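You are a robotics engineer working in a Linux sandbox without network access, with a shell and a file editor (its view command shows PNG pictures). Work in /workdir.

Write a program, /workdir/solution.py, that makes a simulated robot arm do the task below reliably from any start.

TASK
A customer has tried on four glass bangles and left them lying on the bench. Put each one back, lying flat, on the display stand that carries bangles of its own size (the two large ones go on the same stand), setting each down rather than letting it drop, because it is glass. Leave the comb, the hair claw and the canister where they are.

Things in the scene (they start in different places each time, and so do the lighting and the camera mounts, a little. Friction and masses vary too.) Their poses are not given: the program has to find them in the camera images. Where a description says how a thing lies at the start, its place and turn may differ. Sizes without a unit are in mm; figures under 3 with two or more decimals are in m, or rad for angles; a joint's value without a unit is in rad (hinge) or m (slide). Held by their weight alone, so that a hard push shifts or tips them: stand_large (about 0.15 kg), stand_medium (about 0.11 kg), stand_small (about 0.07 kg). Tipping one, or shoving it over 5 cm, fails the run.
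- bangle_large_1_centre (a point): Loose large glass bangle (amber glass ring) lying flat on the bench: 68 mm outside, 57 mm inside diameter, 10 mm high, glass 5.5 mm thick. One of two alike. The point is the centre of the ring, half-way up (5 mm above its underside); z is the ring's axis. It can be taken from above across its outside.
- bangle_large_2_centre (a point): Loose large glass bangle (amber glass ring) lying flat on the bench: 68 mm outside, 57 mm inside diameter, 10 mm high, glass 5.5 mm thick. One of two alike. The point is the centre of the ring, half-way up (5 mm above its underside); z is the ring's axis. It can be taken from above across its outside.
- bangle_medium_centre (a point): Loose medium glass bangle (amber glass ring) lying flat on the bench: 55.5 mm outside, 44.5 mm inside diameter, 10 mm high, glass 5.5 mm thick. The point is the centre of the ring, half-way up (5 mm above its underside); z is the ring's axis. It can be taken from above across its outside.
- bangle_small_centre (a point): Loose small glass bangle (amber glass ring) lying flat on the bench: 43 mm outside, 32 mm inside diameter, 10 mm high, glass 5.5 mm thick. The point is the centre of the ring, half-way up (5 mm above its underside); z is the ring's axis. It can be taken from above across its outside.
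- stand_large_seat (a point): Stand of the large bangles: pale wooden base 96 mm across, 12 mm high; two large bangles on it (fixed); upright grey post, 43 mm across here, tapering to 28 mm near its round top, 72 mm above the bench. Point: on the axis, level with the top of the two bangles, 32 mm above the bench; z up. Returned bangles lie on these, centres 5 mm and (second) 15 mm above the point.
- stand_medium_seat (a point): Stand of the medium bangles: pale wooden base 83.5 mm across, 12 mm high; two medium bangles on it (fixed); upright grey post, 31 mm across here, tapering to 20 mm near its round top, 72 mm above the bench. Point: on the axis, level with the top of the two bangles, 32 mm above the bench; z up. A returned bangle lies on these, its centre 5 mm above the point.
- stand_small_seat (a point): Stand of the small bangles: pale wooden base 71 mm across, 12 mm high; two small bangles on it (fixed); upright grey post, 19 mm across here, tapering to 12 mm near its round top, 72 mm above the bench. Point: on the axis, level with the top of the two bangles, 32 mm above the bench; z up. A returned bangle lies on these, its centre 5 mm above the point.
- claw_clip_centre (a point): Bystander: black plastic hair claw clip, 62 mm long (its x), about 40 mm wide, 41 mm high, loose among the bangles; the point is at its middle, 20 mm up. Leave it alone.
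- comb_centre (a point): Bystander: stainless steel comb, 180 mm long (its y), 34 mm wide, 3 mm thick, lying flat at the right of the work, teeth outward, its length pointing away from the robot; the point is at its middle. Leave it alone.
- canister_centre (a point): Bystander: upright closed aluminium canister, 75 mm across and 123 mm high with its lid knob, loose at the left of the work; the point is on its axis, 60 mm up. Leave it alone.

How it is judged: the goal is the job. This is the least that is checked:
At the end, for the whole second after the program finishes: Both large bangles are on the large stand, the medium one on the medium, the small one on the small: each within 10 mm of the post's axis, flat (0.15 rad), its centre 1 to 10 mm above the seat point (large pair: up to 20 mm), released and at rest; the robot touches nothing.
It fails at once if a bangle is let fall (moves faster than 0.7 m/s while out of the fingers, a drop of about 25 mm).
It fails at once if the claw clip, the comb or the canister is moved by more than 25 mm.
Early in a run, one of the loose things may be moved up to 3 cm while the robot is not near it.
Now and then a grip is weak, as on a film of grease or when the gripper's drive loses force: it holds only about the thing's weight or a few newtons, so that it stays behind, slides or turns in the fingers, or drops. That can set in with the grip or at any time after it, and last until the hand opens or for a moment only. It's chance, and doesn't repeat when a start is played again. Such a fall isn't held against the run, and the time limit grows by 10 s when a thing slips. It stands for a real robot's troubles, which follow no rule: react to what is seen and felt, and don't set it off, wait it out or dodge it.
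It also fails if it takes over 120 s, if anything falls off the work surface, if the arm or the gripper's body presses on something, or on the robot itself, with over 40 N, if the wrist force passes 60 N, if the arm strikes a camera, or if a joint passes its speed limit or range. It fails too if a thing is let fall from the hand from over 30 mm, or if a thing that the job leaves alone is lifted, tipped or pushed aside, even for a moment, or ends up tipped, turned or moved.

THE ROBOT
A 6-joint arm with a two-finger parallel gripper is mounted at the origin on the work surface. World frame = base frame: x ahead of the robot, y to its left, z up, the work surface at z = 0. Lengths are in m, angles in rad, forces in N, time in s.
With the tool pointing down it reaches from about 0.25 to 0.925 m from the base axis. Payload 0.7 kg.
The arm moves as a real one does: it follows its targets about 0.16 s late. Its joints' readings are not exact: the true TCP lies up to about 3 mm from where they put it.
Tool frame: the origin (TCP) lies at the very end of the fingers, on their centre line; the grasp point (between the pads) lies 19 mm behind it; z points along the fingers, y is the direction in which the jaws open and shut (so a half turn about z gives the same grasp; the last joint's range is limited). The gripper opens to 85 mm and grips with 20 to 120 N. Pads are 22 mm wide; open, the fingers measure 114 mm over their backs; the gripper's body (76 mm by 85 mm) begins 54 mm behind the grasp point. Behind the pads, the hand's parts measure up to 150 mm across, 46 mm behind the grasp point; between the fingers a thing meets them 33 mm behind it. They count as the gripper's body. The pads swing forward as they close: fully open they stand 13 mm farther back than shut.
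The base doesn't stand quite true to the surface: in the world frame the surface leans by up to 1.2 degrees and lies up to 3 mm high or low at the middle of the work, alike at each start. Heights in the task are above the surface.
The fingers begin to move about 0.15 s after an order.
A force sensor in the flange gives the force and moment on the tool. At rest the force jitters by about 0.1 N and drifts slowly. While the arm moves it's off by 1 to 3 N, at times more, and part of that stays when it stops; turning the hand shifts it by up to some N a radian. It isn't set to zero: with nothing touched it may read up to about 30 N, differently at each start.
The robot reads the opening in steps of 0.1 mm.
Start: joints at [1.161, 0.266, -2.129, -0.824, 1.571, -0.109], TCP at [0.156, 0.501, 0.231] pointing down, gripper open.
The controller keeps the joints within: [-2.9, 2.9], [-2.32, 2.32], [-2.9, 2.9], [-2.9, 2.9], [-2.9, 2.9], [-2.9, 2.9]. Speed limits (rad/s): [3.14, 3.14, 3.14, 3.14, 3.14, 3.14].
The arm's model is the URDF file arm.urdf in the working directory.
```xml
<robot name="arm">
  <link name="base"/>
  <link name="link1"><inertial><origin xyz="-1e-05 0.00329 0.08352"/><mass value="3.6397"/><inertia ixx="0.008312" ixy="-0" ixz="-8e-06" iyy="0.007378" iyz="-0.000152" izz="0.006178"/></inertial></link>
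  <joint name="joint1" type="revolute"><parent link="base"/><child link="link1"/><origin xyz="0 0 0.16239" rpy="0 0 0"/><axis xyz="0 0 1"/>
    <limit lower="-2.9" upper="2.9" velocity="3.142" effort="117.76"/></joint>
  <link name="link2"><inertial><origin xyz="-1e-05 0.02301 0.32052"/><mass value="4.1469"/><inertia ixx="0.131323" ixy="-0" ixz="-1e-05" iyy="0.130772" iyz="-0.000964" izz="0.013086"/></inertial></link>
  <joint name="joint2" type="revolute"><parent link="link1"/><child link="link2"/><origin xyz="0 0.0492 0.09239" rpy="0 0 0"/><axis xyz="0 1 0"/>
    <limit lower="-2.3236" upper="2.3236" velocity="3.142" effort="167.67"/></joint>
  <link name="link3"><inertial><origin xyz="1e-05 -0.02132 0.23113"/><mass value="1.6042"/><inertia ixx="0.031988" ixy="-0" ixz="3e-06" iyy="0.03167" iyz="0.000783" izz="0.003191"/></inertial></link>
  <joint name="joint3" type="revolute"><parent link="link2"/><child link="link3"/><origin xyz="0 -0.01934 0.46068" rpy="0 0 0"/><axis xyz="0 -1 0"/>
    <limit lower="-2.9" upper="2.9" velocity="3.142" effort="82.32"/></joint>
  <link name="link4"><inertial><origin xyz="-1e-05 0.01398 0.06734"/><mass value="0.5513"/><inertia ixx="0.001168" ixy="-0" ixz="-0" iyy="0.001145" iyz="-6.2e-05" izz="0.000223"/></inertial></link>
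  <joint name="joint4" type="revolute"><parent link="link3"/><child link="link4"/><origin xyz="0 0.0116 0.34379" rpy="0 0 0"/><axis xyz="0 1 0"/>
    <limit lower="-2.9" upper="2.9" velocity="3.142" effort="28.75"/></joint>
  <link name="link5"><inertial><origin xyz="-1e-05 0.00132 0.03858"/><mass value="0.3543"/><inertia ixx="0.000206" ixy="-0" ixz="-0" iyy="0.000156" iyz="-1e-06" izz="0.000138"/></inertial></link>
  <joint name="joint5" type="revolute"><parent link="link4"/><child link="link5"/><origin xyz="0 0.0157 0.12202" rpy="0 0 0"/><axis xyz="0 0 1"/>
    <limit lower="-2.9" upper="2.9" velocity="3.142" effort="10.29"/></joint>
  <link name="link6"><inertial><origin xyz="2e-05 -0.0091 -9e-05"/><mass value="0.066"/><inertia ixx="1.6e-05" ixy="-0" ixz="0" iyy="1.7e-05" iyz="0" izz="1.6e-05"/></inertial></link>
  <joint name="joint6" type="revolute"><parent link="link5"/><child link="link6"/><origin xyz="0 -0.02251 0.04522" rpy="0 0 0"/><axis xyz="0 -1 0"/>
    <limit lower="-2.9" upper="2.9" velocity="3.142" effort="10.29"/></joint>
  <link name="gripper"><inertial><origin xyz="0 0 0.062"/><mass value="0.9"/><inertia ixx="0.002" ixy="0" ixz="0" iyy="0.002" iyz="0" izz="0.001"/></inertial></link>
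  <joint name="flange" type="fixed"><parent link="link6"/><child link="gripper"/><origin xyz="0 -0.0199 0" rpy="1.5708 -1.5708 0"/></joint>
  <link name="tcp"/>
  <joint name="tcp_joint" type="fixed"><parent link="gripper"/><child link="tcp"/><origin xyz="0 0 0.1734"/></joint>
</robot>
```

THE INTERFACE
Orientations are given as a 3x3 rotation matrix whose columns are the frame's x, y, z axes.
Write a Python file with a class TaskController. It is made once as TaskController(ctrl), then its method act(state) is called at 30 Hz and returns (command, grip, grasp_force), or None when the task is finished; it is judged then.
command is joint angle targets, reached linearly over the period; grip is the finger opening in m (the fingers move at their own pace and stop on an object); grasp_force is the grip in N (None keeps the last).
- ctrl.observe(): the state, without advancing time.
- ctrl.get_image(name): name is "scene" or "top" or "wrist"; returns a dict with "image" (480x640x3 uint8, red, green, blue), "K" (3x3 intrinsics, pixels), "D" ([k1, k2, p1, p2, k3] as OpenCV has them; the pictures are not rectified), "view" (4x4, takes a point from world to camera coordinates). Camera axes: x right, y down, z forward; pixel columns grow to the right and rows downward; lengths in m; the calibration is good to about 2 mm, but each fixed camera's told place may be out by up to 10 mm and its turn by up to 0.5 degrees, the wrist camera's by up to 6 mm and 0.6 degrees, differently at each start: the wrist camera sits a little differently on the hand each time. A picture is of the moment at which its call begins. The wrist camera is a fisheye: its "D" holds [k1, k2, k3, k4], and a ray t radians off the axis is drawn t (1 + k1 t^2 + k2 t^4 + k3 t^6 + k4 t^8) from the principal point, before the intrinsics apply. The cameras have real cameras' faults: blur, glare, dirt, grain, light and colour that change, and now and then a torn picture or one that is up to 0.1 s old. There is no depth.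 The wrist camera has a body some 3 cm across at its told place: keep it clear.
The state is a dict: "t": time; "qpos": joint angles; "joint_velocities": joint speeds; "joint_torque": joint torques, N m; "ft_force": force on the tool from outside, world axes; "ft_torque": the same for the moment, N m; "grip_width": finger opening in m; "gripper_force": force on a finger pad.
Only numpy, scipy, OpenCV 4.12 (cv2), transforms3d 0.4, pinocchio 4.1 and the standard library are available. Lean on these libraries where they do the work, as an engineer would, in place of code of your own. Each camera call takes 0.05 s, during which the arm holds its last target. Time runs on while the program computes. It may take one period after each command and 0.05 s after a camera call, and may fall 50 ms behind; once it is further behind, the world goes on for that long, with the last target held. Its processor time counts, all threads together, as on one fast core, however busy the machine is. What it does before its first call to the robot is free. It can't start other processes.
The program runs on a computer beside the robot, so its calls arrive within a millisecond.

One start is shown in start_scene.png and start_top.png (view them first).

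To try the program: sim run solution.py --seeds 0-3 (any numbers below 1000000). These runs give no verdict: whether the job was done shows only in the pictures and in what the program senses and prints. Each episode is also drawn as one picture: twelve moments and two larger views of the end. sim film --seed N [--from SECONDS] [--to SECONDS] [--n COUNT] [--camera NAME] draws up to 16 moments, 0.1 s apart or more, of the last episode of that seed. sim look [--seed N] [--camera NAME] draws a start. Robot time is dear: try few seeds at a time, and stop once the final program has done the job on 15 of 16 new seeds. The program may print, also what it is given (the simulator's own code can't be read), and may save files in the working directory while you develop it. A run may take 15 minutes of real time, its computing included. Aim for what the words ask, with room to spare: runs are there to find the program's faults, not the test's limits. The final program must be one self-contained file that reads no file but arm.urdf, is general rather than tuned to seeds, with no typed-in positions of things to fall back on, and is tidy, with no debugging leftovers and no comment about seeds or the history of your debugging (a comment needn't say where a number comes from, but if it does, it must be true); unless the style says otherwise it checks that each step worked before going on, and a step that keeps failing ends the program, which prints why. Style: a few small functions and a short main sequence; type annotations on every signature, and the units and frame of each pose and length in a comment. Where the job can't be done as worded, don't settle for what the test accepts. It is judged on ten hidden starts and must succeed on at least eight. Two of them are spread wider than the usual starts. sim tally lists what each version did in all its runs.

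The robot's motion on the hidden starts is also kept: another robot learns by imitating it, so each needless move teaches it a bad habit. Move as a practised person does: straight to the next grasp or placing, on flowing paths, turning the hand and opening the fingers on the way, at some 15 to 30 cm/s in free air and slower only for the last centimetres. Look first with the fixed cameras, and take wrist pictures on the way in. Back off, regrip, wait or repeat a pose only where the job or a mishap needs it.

View /workdir/start_scene.png

View /workdir/start_top.png

```bash
cd /workdir; ls -la; cat arm.urdf | head -5; sim --help; sim run --help; sim look --help; sim film --help; nproc; python3 -V
```

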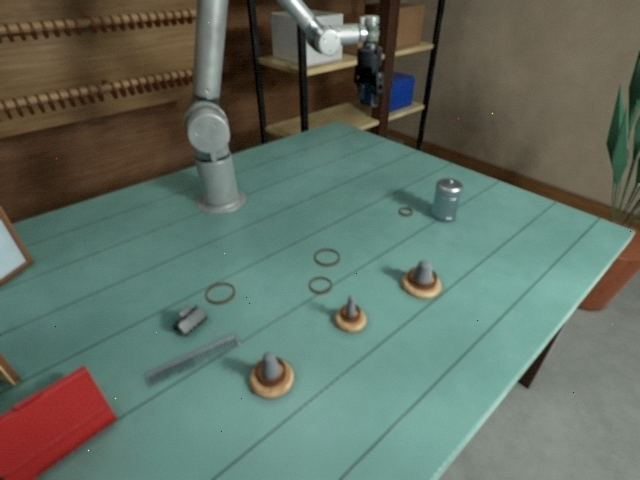

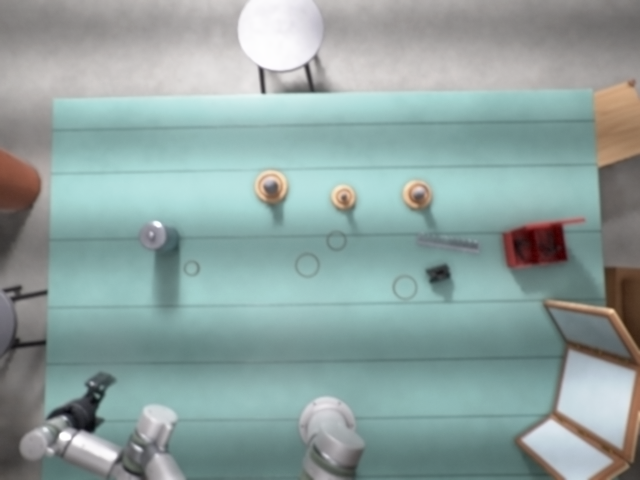

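```text
total 708
drwxr-xr-x  3 agent agent   4096 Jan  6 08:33 .
drwxr-xr-x 23 root  root    4096 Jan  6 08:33 ..
-rw-r--r--  1 agent agent   3029 Jan  1  1970 arm.urdf
drwxr-xr-x  2 agent agent   4096 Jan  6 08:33 pics
-rw-r--r--  1 agent agent 410488 Jan  1  1970 start_scene.png
-rw-r--r--  1 agent agent 291669 Jan  1  1970 start_top.png
<robot name="arm">
  <link name="base"/>
  <link name="link1"><inertial><origin xyz="-1e-05 0.00329 0.08352"/><mass value="3.6397"/><inertia ixx="0.008312" ixy="-0" ixz="-8e-06" iyy="0.007378" iyz="-0.000152" izz="0.006178"/></inertial></link>
  <joint name="joint1" type="revolute"><parent link="base"/><child link="link1"/><origin xyz="0 0 0.16239" rpy="0 0 0"/><axis xyz="0 0 1"/>
    <limit lower="-2.9" upper="2.9" velocity="3.142" effort="117.76"/></joint>
usage: sim [-h] {run,look,film,tally} ...

positional arguments:
  {run,look,film,tally}

options:
  -h, --help            show this help message and exit
usage: sim run [-h] [--seeds SEEDS] [--film] program

positional arguments:
  program

options:
  -h, --help     show this help message and exit
  --seeds SEEDS
  --film
usage: sim look [-h] [--seed SEED] [--camera CAMERA]

options:
  -h, --help       show this help message and exit
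  --seed SEED
  --camera CAMERA
usage: sim film [-h] [--seed SEED] [--from START] [--to STOP] [--n N]
                [--camera CAMERA]

options:
  -h, --help       show this help message and exit
  --seed SEED
  --from START
  --to STOP
  --n N
  --camera CAMERA
4
Python 3.13.15
```

```bash
cd /workdir; mkdir -p data; cat > grab.py <<'E'
import numpy as np, pickle, time, os
class TaskController:
    def __init__(s,ctrl):
        s.c=ctrl
    def act(s,st):
        d={n:s.c.get_image(n) for n in ('top','scene','wrist')}
        d['top2']=s.c.get_image('top')
        d['st']=st
        n=len([f for f in os.listdir('data') if f.startswith('start')])
        pickle.dump(d,open(f'data/start{n}.pkl','wb'))
        if n==0:
            np.set_printoptions(precision=4,suppress=True)
            print(st)
            for k in ('top','scene','wrist'): print(k,d[k]['K'],d[k]['D'],np.linalg.inv(d[k]['view']),d[k].keys())
        return None
E
sim run grab.py --seeds 0-11; ls data pics; sim tally
```

```text
seed 0: ran (1.5 s)
  peaks (forces smoothed over 0.04 s; joint_speed as a share of its limit): {'wrist_N': 0.02, 'joint_speed': 0.0}
seed 1: ran (1.5 s)
  peaks (forces smoothed over 0.04 s; joint_speed as a share of its limit): {'wrist_N': 0.02, 'joint_speed': 0.0}
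seed 2: ran (1.5 s)
  peaks (forces smoothed over 0.04 s; joint_speed as a share of its limit): {'wrist_N': 0.02, 'joint_speed': 0.0}
seed 3: ran (1.5 s)
  peaks (forces smoothed over 0.04 s; joint_speed as a share of its limit): {'wrist_N': 0.02, 'joint_speed': 0.0}
  printed:
    {'t': 0.0, 'qpos': array([ 1.1609,  0.2662, -2.1291, -0.8231,  1.5708, -0.1091]), 'joint_velocities': array([-0.0008,  0.0007,  0.0002,  0.0002, -0.0002, -0.0007]), 'joint_torque': array([ -0.2656, -21.2726,  11.4655,  -2.5253,  -0.0106,  -0.0006]), 'ft_force': array([ 5.9073, -0.0298,  0.5399]), 'ft_torque': array([-0.0076, -0.0758, -0.0344]), 'gripper_force': 0.0, 'grip_width': 0.08537600000000001}
    top [[427.7067   0.     319.5   ]
     [  0.     427.7067 239.5   ]
     [  0.       0.       1.    ]] [-0.05  0.06  0.    0.    0.  ] [[ 0.0235 -0.9994  0.0254  0.4586]
     [-0.9997 -0.0234  0.0037  0.0234]
     [-0.0031 -0.0254 -0.9997  1.2363]
     [ 0.      0.      0.      1.    ]] dict_keys(['image', 'K', 'D', 'view'])
    scene [[386.35   0.   326.08]
     [  0.   385.81 248.81]
     [  0.     0.     1.  ]] [0. 0. 0. 0. 0.] [[ 0.6704  0.4467 -0.5924  1.0631]
     [ 0.7417 -0.4242  0.5195 -0.4821]
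     [-0.0192 -0.7877 -0.6158  0.6294]
     [ 0.      0.      0.      1.    ]] dict_keys(['image', 'K', 'D', 'view'])
    wrist [[419.3   0.  319.5]
     [  0.  419.  239.5]
     [  0.    0.    1. ]] [-0.012  0.     0.     0.   ] [[ 0.955  -0.2803 -0.097   0.1779]
     [-0.2966 -0.9017 -0.3147  0.5828]
     [ 0.0008  0.3293 -0.9442  0.3728]
     [ 0.      0.      0.      1.    ]] dict_keys(['image', 'K', 'D', 'view'])
seed 4: ran (1.5 s)
  peaks (forces smoothed over 0.04 s; joint_speed as a share of its limit): {'wrist_N': 0.02, 'joint_speed': 0.0}
seed 5: ran (1.5 s)
  peaks (forces smoothed over 0.04 s; joint_speed as a share of its limit): {'wrist_N': 0.02, 'joint_speed': 0.0}
seed 6: ran (1.5 s)
  peaks (forces smoothed over 0.04 s; joint_speed as a share of its limit): {'wrist_N': 0.02, 'joint_speed': 0.0}
seed 7: ran (1.5 s)
  peaks (forces smoothed over 0.04 s; joint_speed as a share of its limit): {'wrist_N': 0.02, 'joint_speed': 0.0}
seed 8: ran (1.5 s)
  peaks (forces smoothed over 0.04 s; joint_speed as a share of its limit): {'wrist_N': 0.02, 'joint_speed': 0.0}
seed 9: ran (1.5 s)
  peaks (forces smoothed over 0.04 s; joint_speed as a share of its limit): {'wrist_N': 0.02, 'joint_speed': 0.0}
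seed 10: ran (1.5 s)
  peaks (forces smoothed over 0.04 s; joint_speed as a share of its limit): {'wrist_N': 0.02, 'joint_speed': 0.0}
seed 11: ran (1.5 s)
  peaks (forces smoothed over 0.04 s; joint_speed as a share of its limit): {'wrist_N': 0.02, 'joint_speed': 0.0}
12 run
data:
start0.pkl
start1.pkl
start10.pkl
start11.pkl
start2.pkl
start3.pkl
start4.pkl
start5.pkl
start6.pkl
start7.pkl
start8.pkl
start9.pkl

pics:
version 1, grab.py: 12 runs, on seeds 0-11; peak wrist force 0 N, highest fall 0 mm, largest shift of a thing to be left alone 0 mm
The program as it stands hasn't run.
```

```bash
cd /workdir; cat > m.py <<'E'
import pickle,cv2,numpy as np
np.set_printoptions(precision=3,suppress=True)
D=[pickle.load(open(f'data/start{i}.pkl','rb')) for i in range(12)]
for k in('top','scene','wrist'):
    ims=[d[k]['image'][...,::-1] for d in D]
    cv2.imwrite(f'm_{k}.png',np.vstack([np.hstack(ims[i*3:i*3+3]) for i in range(4)]))
for d in D: print([np.linalg.inv(d[k]['view'])[:3,3] for k in('top','scene','wrist')],d['st']['qpos'])
E
python3 m.py
```

View /workdir/m_top.png

View /workdir/m_scene.png

View /workdir/m_wrist.png

```text
[array([0.459, 0.023, 1.236]), array([ 1.063, -0.482,  0.629]), array([0.178, 0.583, 0.373])] [ 1.161  0.266 -2.129 -0.823  1.571 -0.109]
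[array([0.446, 0.04 , 1.236]), array([ 1.063, -0.468,  0.628]), array([0.178, 0.583, 0.373])] [ 1.161  0.266 -2.129 -0.823  1.571 -0.109]
[array([0.431, 0.025, 1.227]), array([ 1.049, -0.497,  0.604]), array([0.178, 0.583, 0.373])] [ 1.161  0.266 -2.129 -0.823  1.571 -0.109]
[array([0.453, 0.013, 1.209]), array([ 1.045, -0.477,  0.646]), array([0.178, 0.583, 0.373])] [ 1.161  0.266 -2.129 -0.823  1.571 -0.109]
[array([0.468, 0.01 , 1.222]), array([ 1.047, -0.479,  0.638]), array([0.178, 0.583, 0.373])] [ 1.161  0.266 -2.129 -0.823  1.571 -0.109]
[array([0.426, 0.013, 1.212]), array([ 1.037, -0.491,  0.605]), array([0.178, 0.583, 0.373])] [ 1.161  0.266 -2.129 -0.823  1.571 -0.109]
[array([0.443, 0.035, 1.217]), array([ 1.053, -0.487,  0.63 ]), array([0.178, 0.583, 0.373])] [ 1.161  0.266 -2.129 -0.823  1.571 -0.109]
[array([0.433, 0.011, 1.229]), array([ 1.06 , -0.458,  0.632]), array([0.178, 0.583, 0.373])] [ 1.161  0.266 -2.129 -0.823  1.571 -0.109]
[array([0.446, 0.025, 1.233]), array([ 1.049, -0.468,  0.617]), array([0.178, 0.583, 0.373])] [ 1.161  0.266 -2.129 -0.823  1.571 -0.109]
[array([0.465, 0.03 , 1.226]), array([ 1.08 , -0.475,  0.604]), array([0.178, 0.583, 0.373])] [ 1.161  0.266 -2.129 -0.823  1.571 -0.109]
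[array([0.438, 0.015, 1.239]), array([ 1.039, -0.459,  0.628]), array([0.178, 0.583, 0.373])] [ 1.161  0.266 -2.129 -0.823  1.571 -0.109]
[array([0.47 , 0.011, 1.237]), array([ 1.048, -0.468,  0.629]), array([0.178, 0.583, 0.373])] [ 1.161  0.266 -2.129 -0.823  1.571 -0.109]
```

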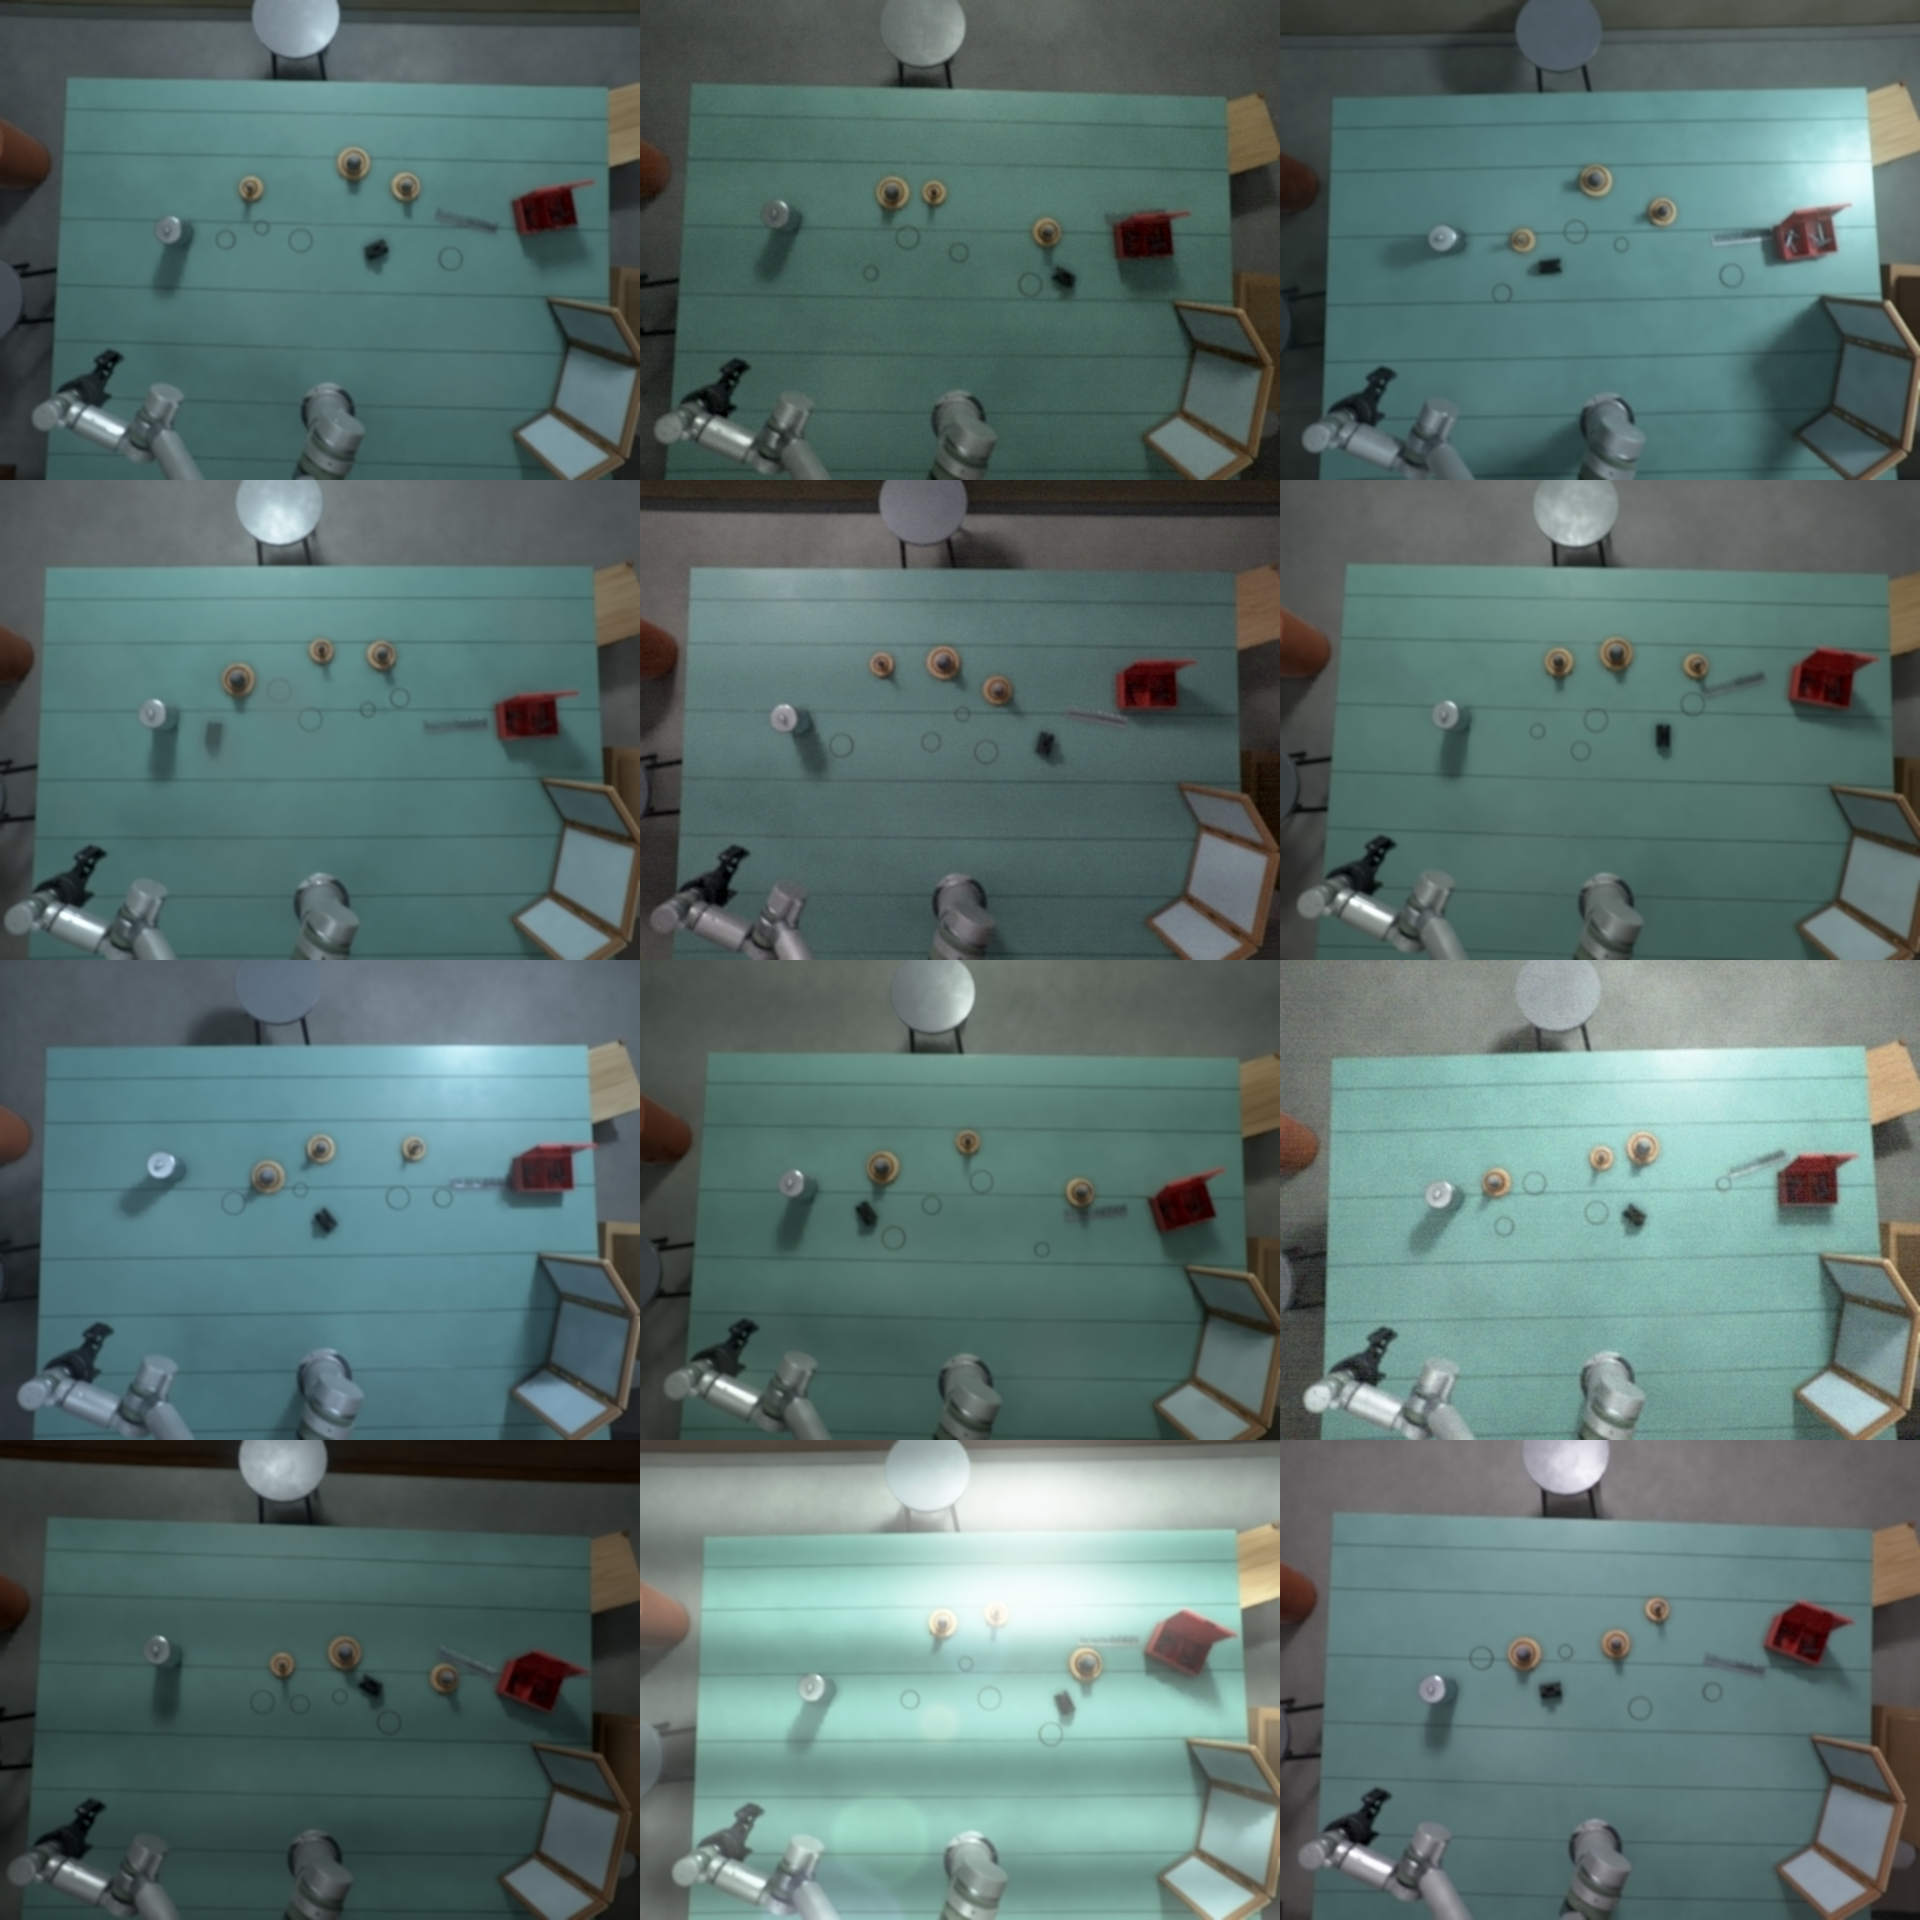

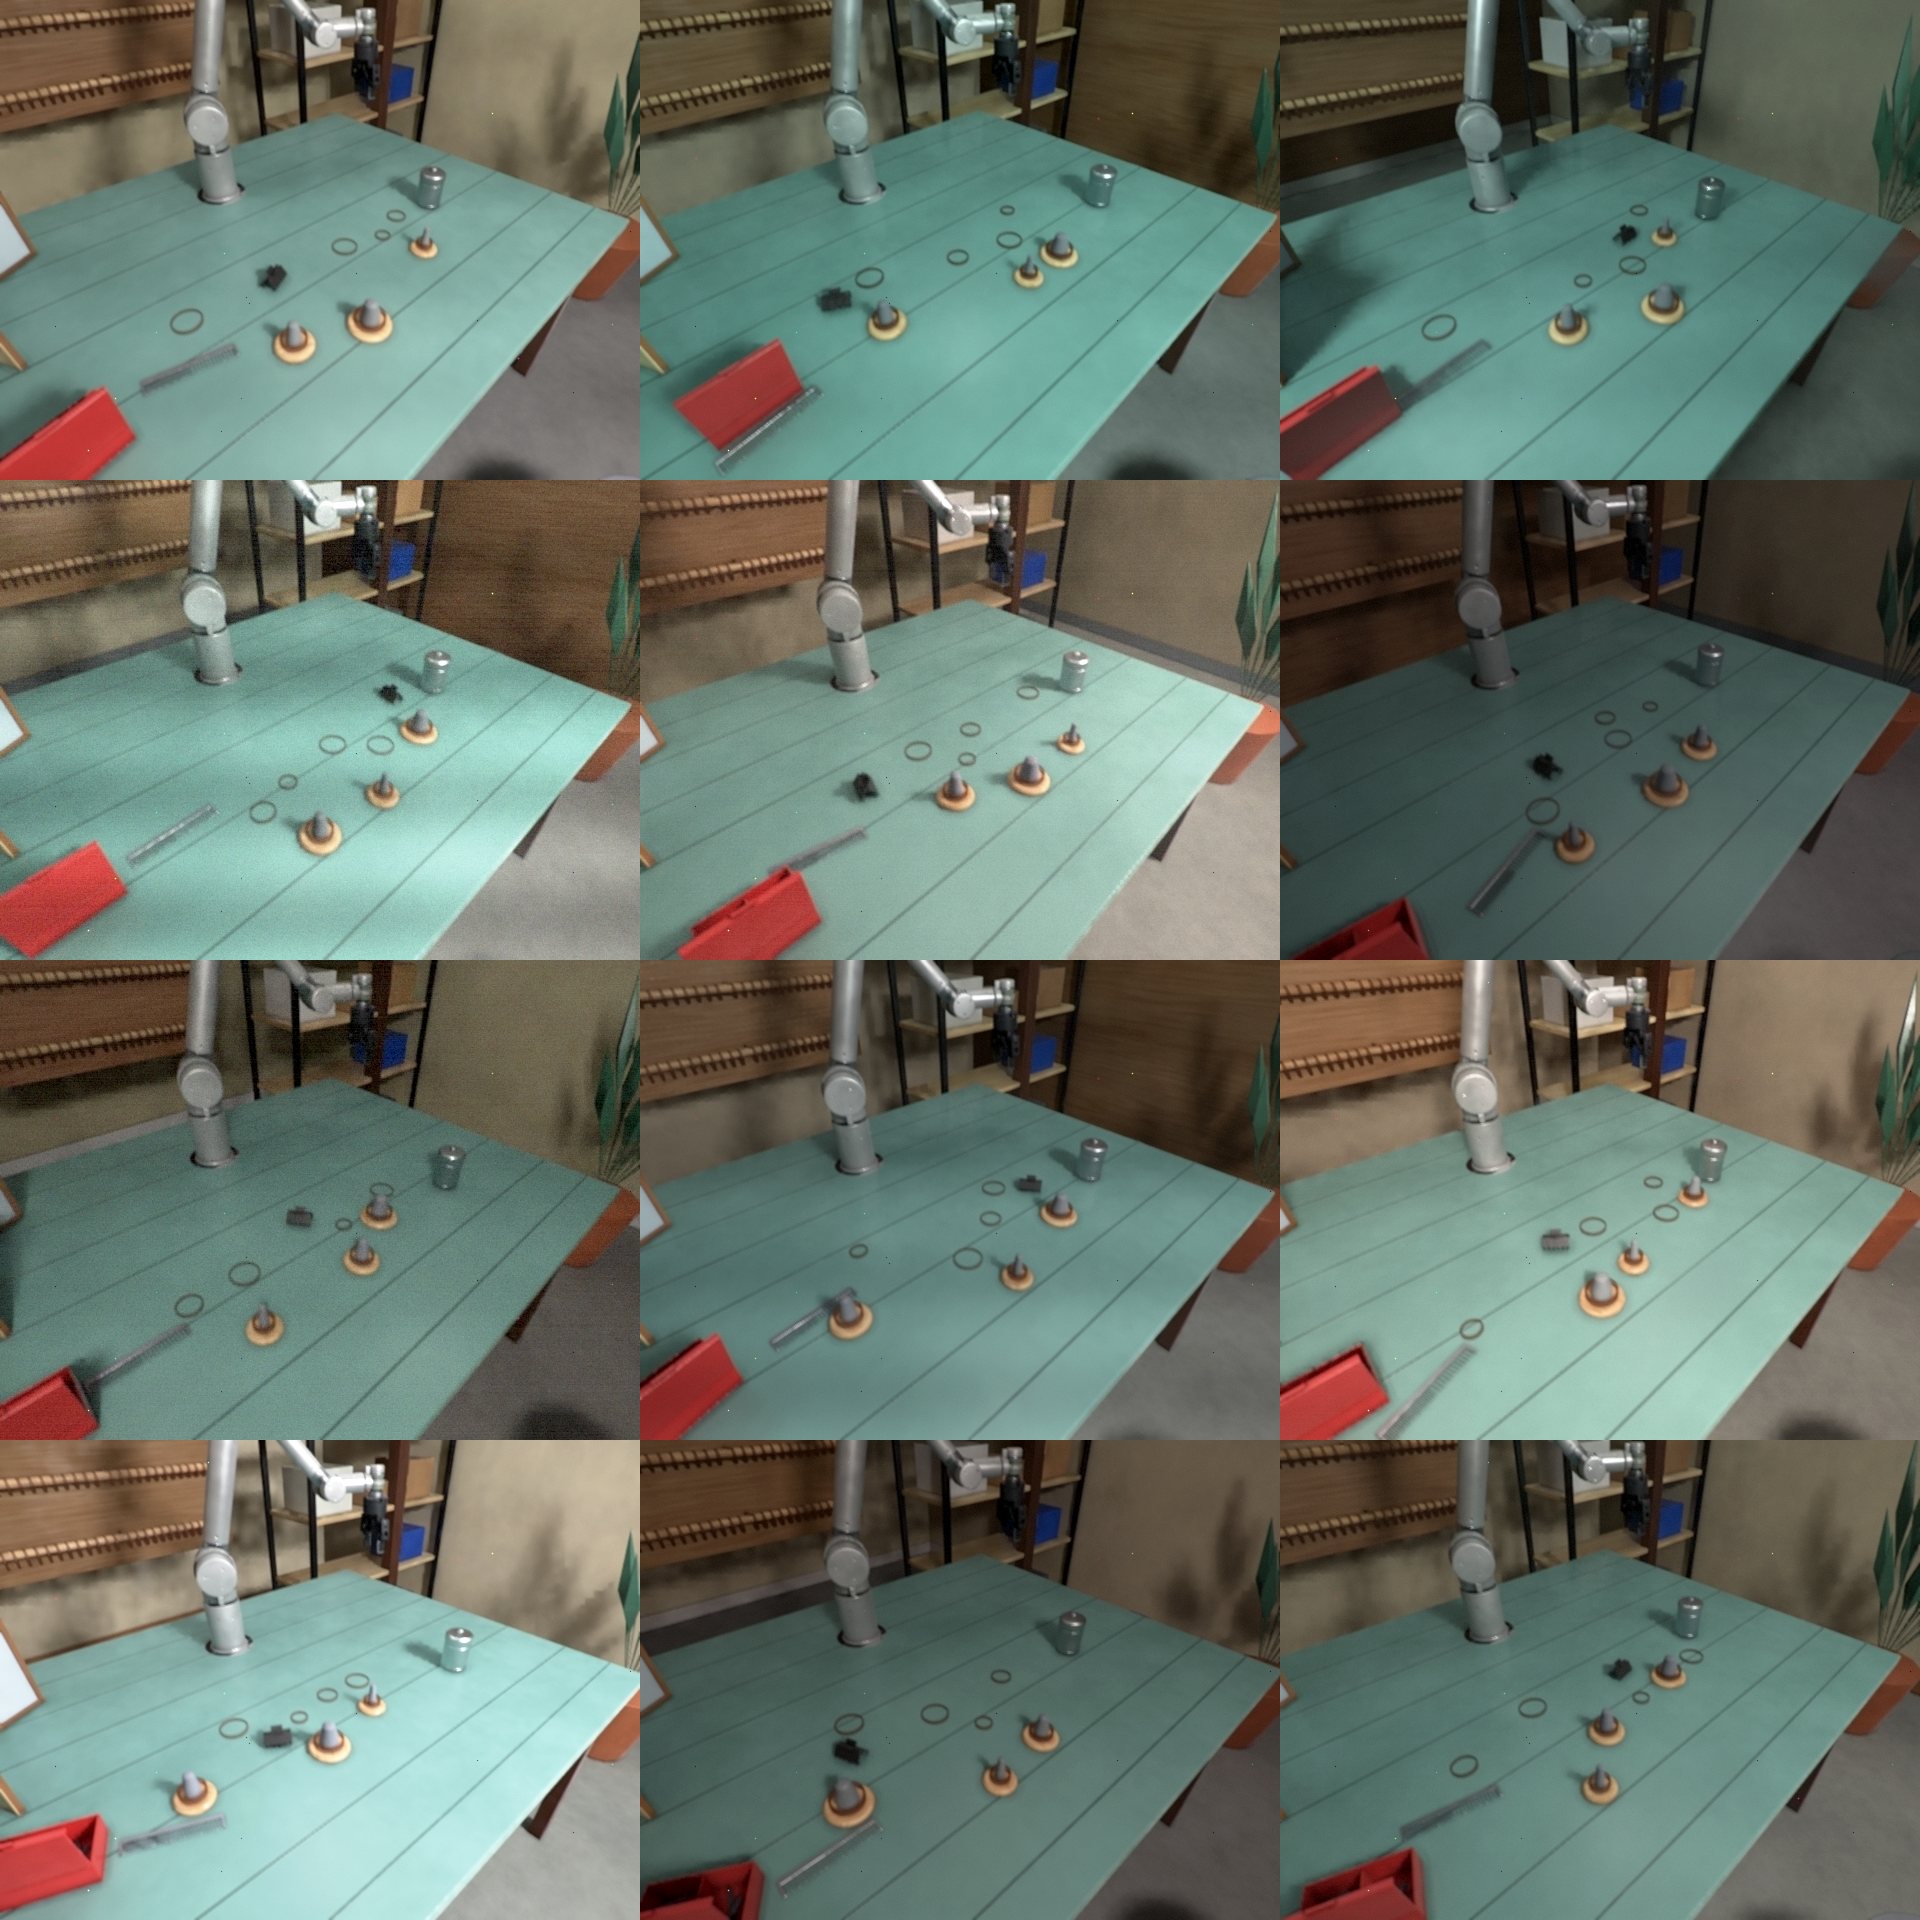

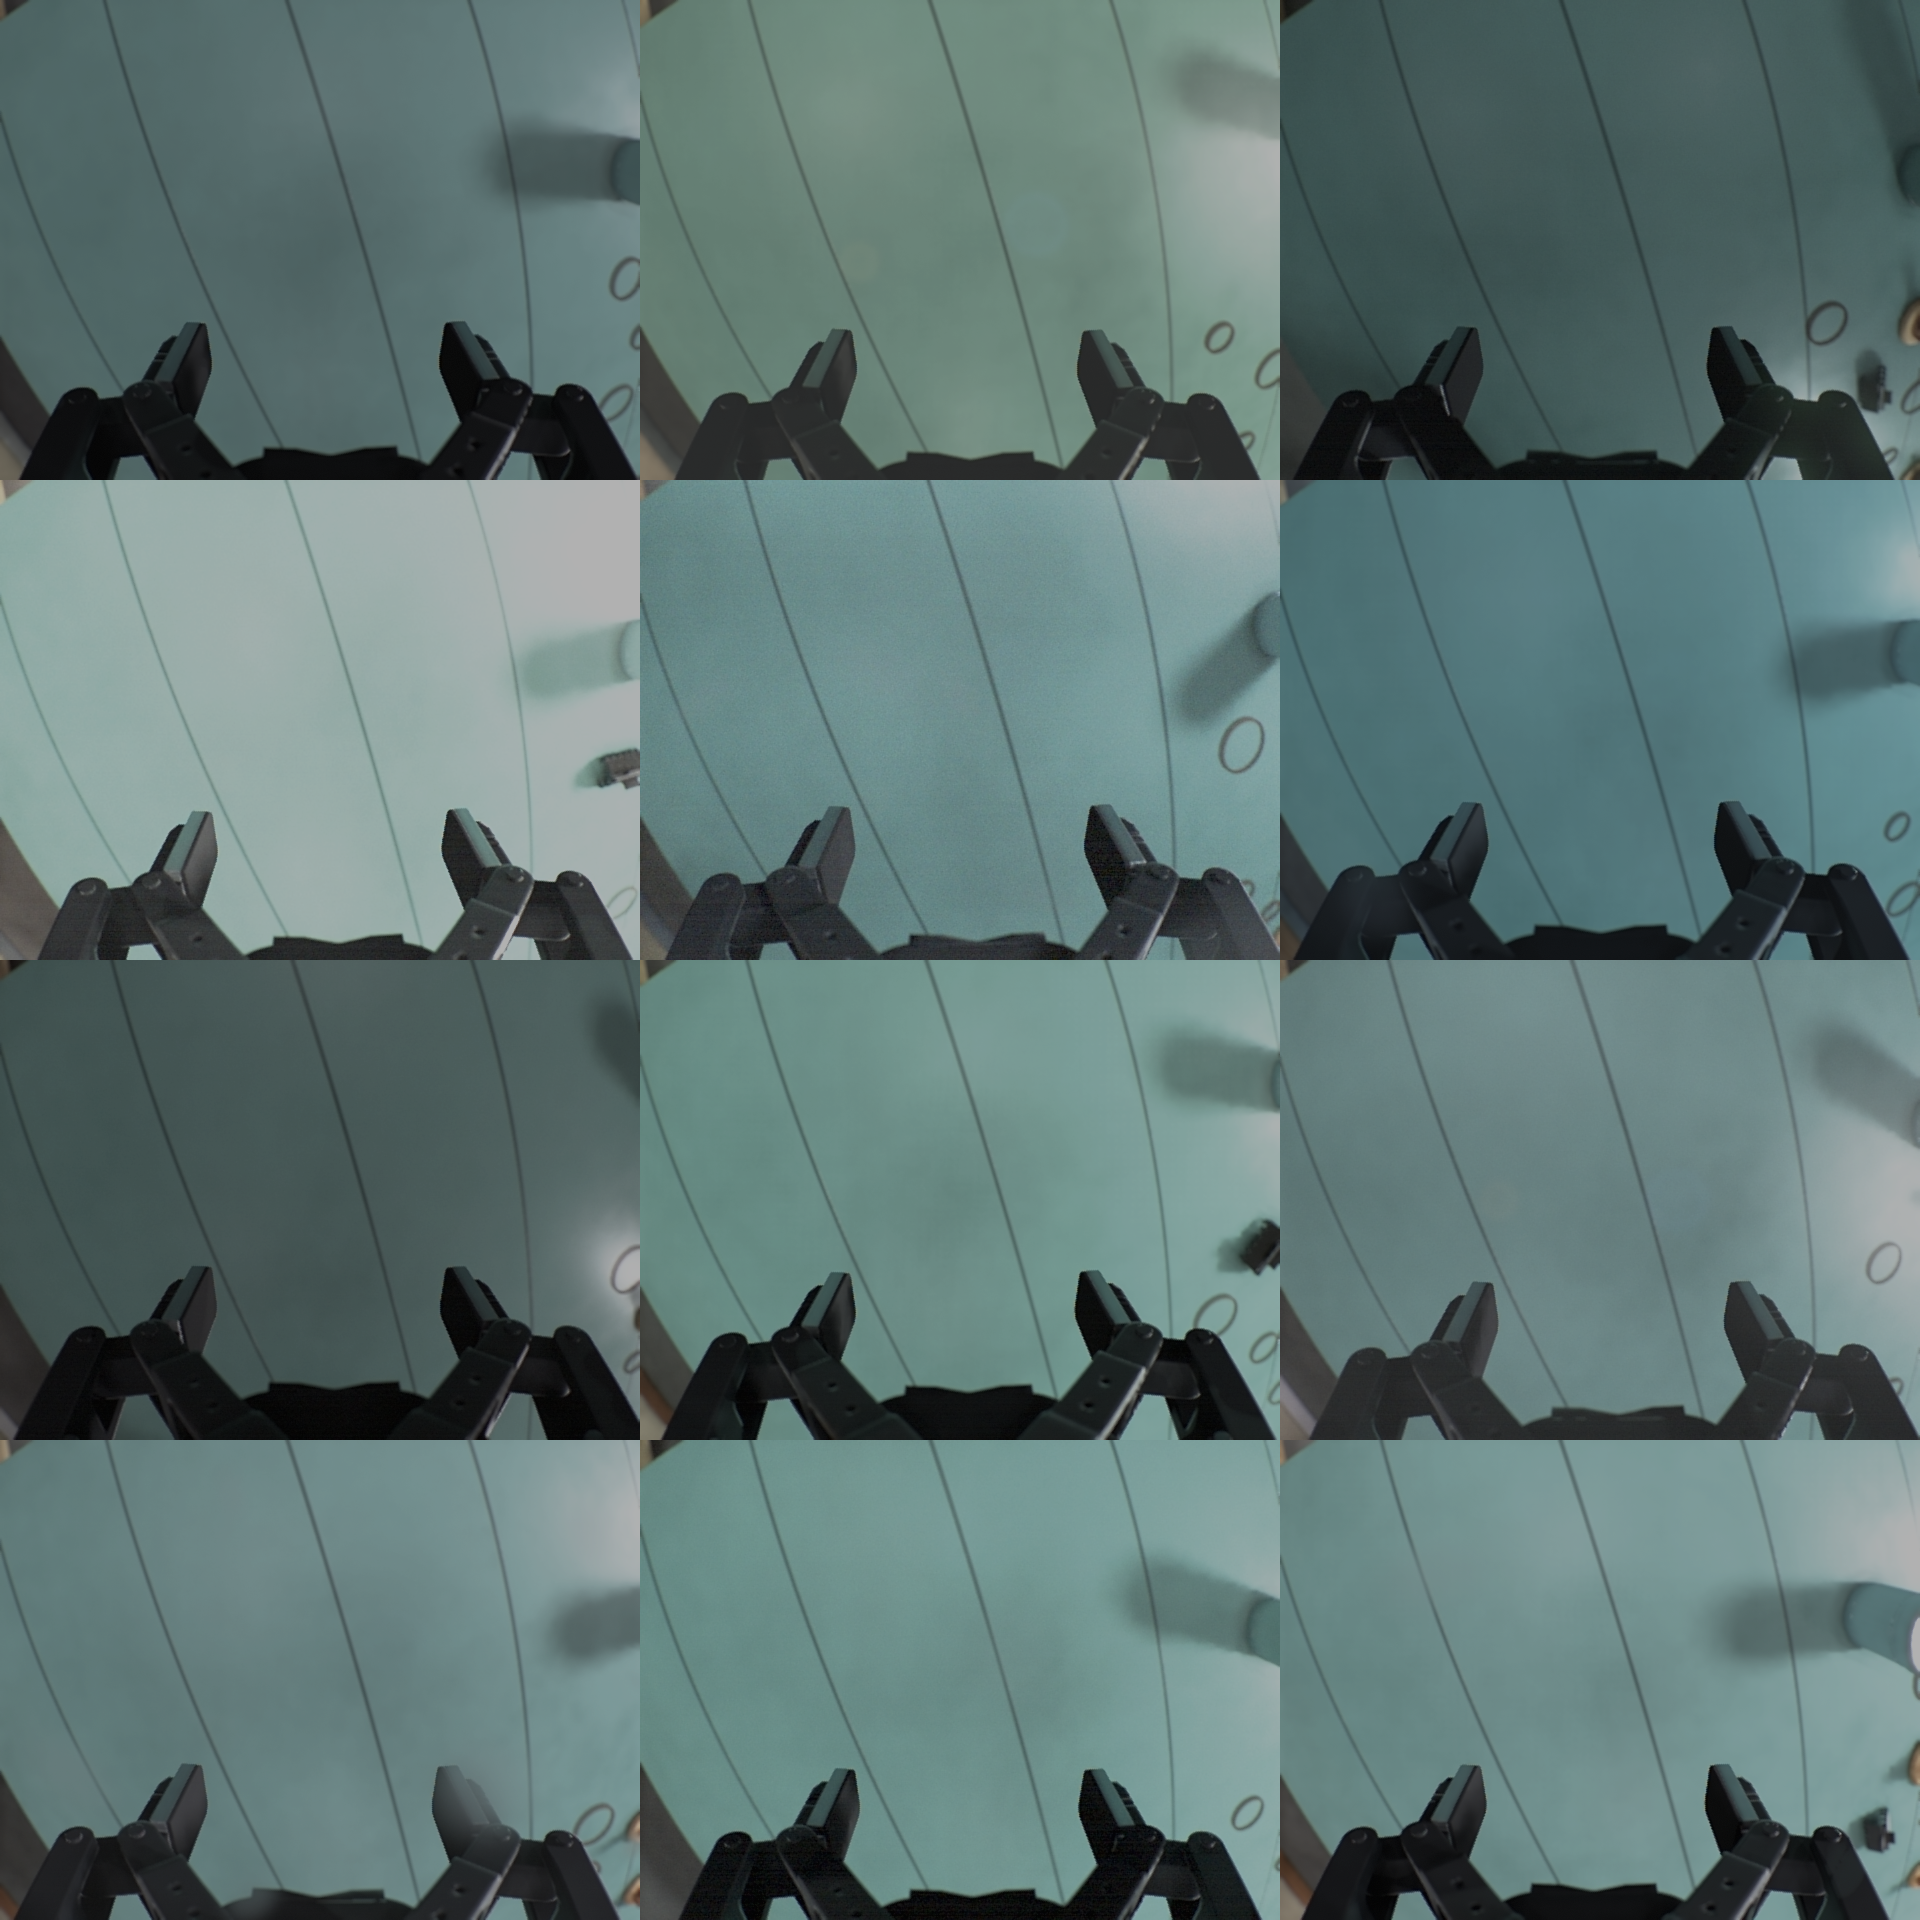

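```bash
cd /workdir; cat > p1.py <<'E'
import pickle,cv2,numpy as np,time,pinocchio as pin
np.set_printoptions(precision=4,suppress=True,linewidth=150)
D=[pickle.load(open(f'data/start{i}.pkl','rb')) for i in range(12)]
m=pin.buildModelFromUrdf('arm.urdf');dd=m.createData();f=m.getFrameId('tcp')
def fk(q):
    pin.framesForwardKinematics(m,dd,q);return dd.oMf[f].homogeneous.copy()
print(fk(D[0]['st']['qpos']))
out=[]
for i,d in enumerate(D):
    w=d['wrist'];T=w['view']@fk(d['st']['qpos'])
    if i<3:print(np.linalg.inv(T),w['K'],w['D'],d['top']['K'][0],d['top']['D'])
    if i in(1,3,7):
        im=cv2.resize(w['image'][280:480,100:560,::-1],None,fx=3,fy=3,interpolation=cv2.INTER_CUBIC)
        im=(255*(im/255.)**.6).astype(np.uint8)
        for s in(-1,1):
            P=np.array([[x,s*y,z] for x in(-.011,.011) for y in(.0427,.0507) for z in(-.0132,-.0507)])
            p=cv2.fisheye.projectPoints((P@T[:3,:3].T+T[:3,3])[None],np.zeros(3),np.zeros(3),w['K'],np.array(w['D']))[0][0]
            for u in p:cv2.circle(im,(int((u[0]-100+.5)*3),int((u[1]-280+.5)*3)),3,(0,0,255),-1)
        out.append(im)
cv2.imwrite('o.png',np.vstack(out))
E
python3 p1.py
```

View /workdir/o.png

```text
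[[ 0.2963  0.9551 -0.0006  0.1554]
 [ 0.9551 -0.2963 -0.0012  0.5011]
 [-0.0013 -0.0002 -1.      0.2308]
 [ 0.      0.      0.      1.    ]]
[[-0.0003 -0.9447 -0.3281  0.0845]
 [ 1.     -0.0006  0.0008 -0.0027]
 [-0.0009 -0.3281  0.9447 -0.1421]
 [ 0.      0.      0.      1.    ]] [[419.3   0.  319.5]
 [  0.  419.  239.5]
 [  0.    0.    1. ]] [-0.012  0.     0.     0.   ] [427.7067   0.     319.5   ] [-0.05  0.06  0.    0.    0.  ]
[[-0.0003 -0.9447 -0.3281  0.0845]
 [ 1.     -0.0006  0.0008 -0.0027]
 [-0.0009 -0.3281  0.9447 -0.1422]
 [ 0.      0.      0.      1.    ]] [[419.3   0.  319.5]
 [  0.  419.  239.5]
 [  0.    0.    1. ]] [-0.012  0.     0.     0.   ] [427.7067   0.     319.5   ] [-0.05  0.06  0.    0.    0.  ]
[[-0.0003 -0.9447 -0.3281  0.0845]
 [ 1.     -0.0006  0.0008 -0.0027]
 [-0.0009 -0.3281  0.9447 -0.1421]
 [ 0.      0.      0.      1.    ]] [[419.3   0.  319.5]
 [  0.  419.  239.5]
 [  0.    0.    1. ]] [-0.012  0.     0.     0.   ] [427.7067   0.     319.5   ] [-0.05  0.06  0.    0.    0.  ]
```

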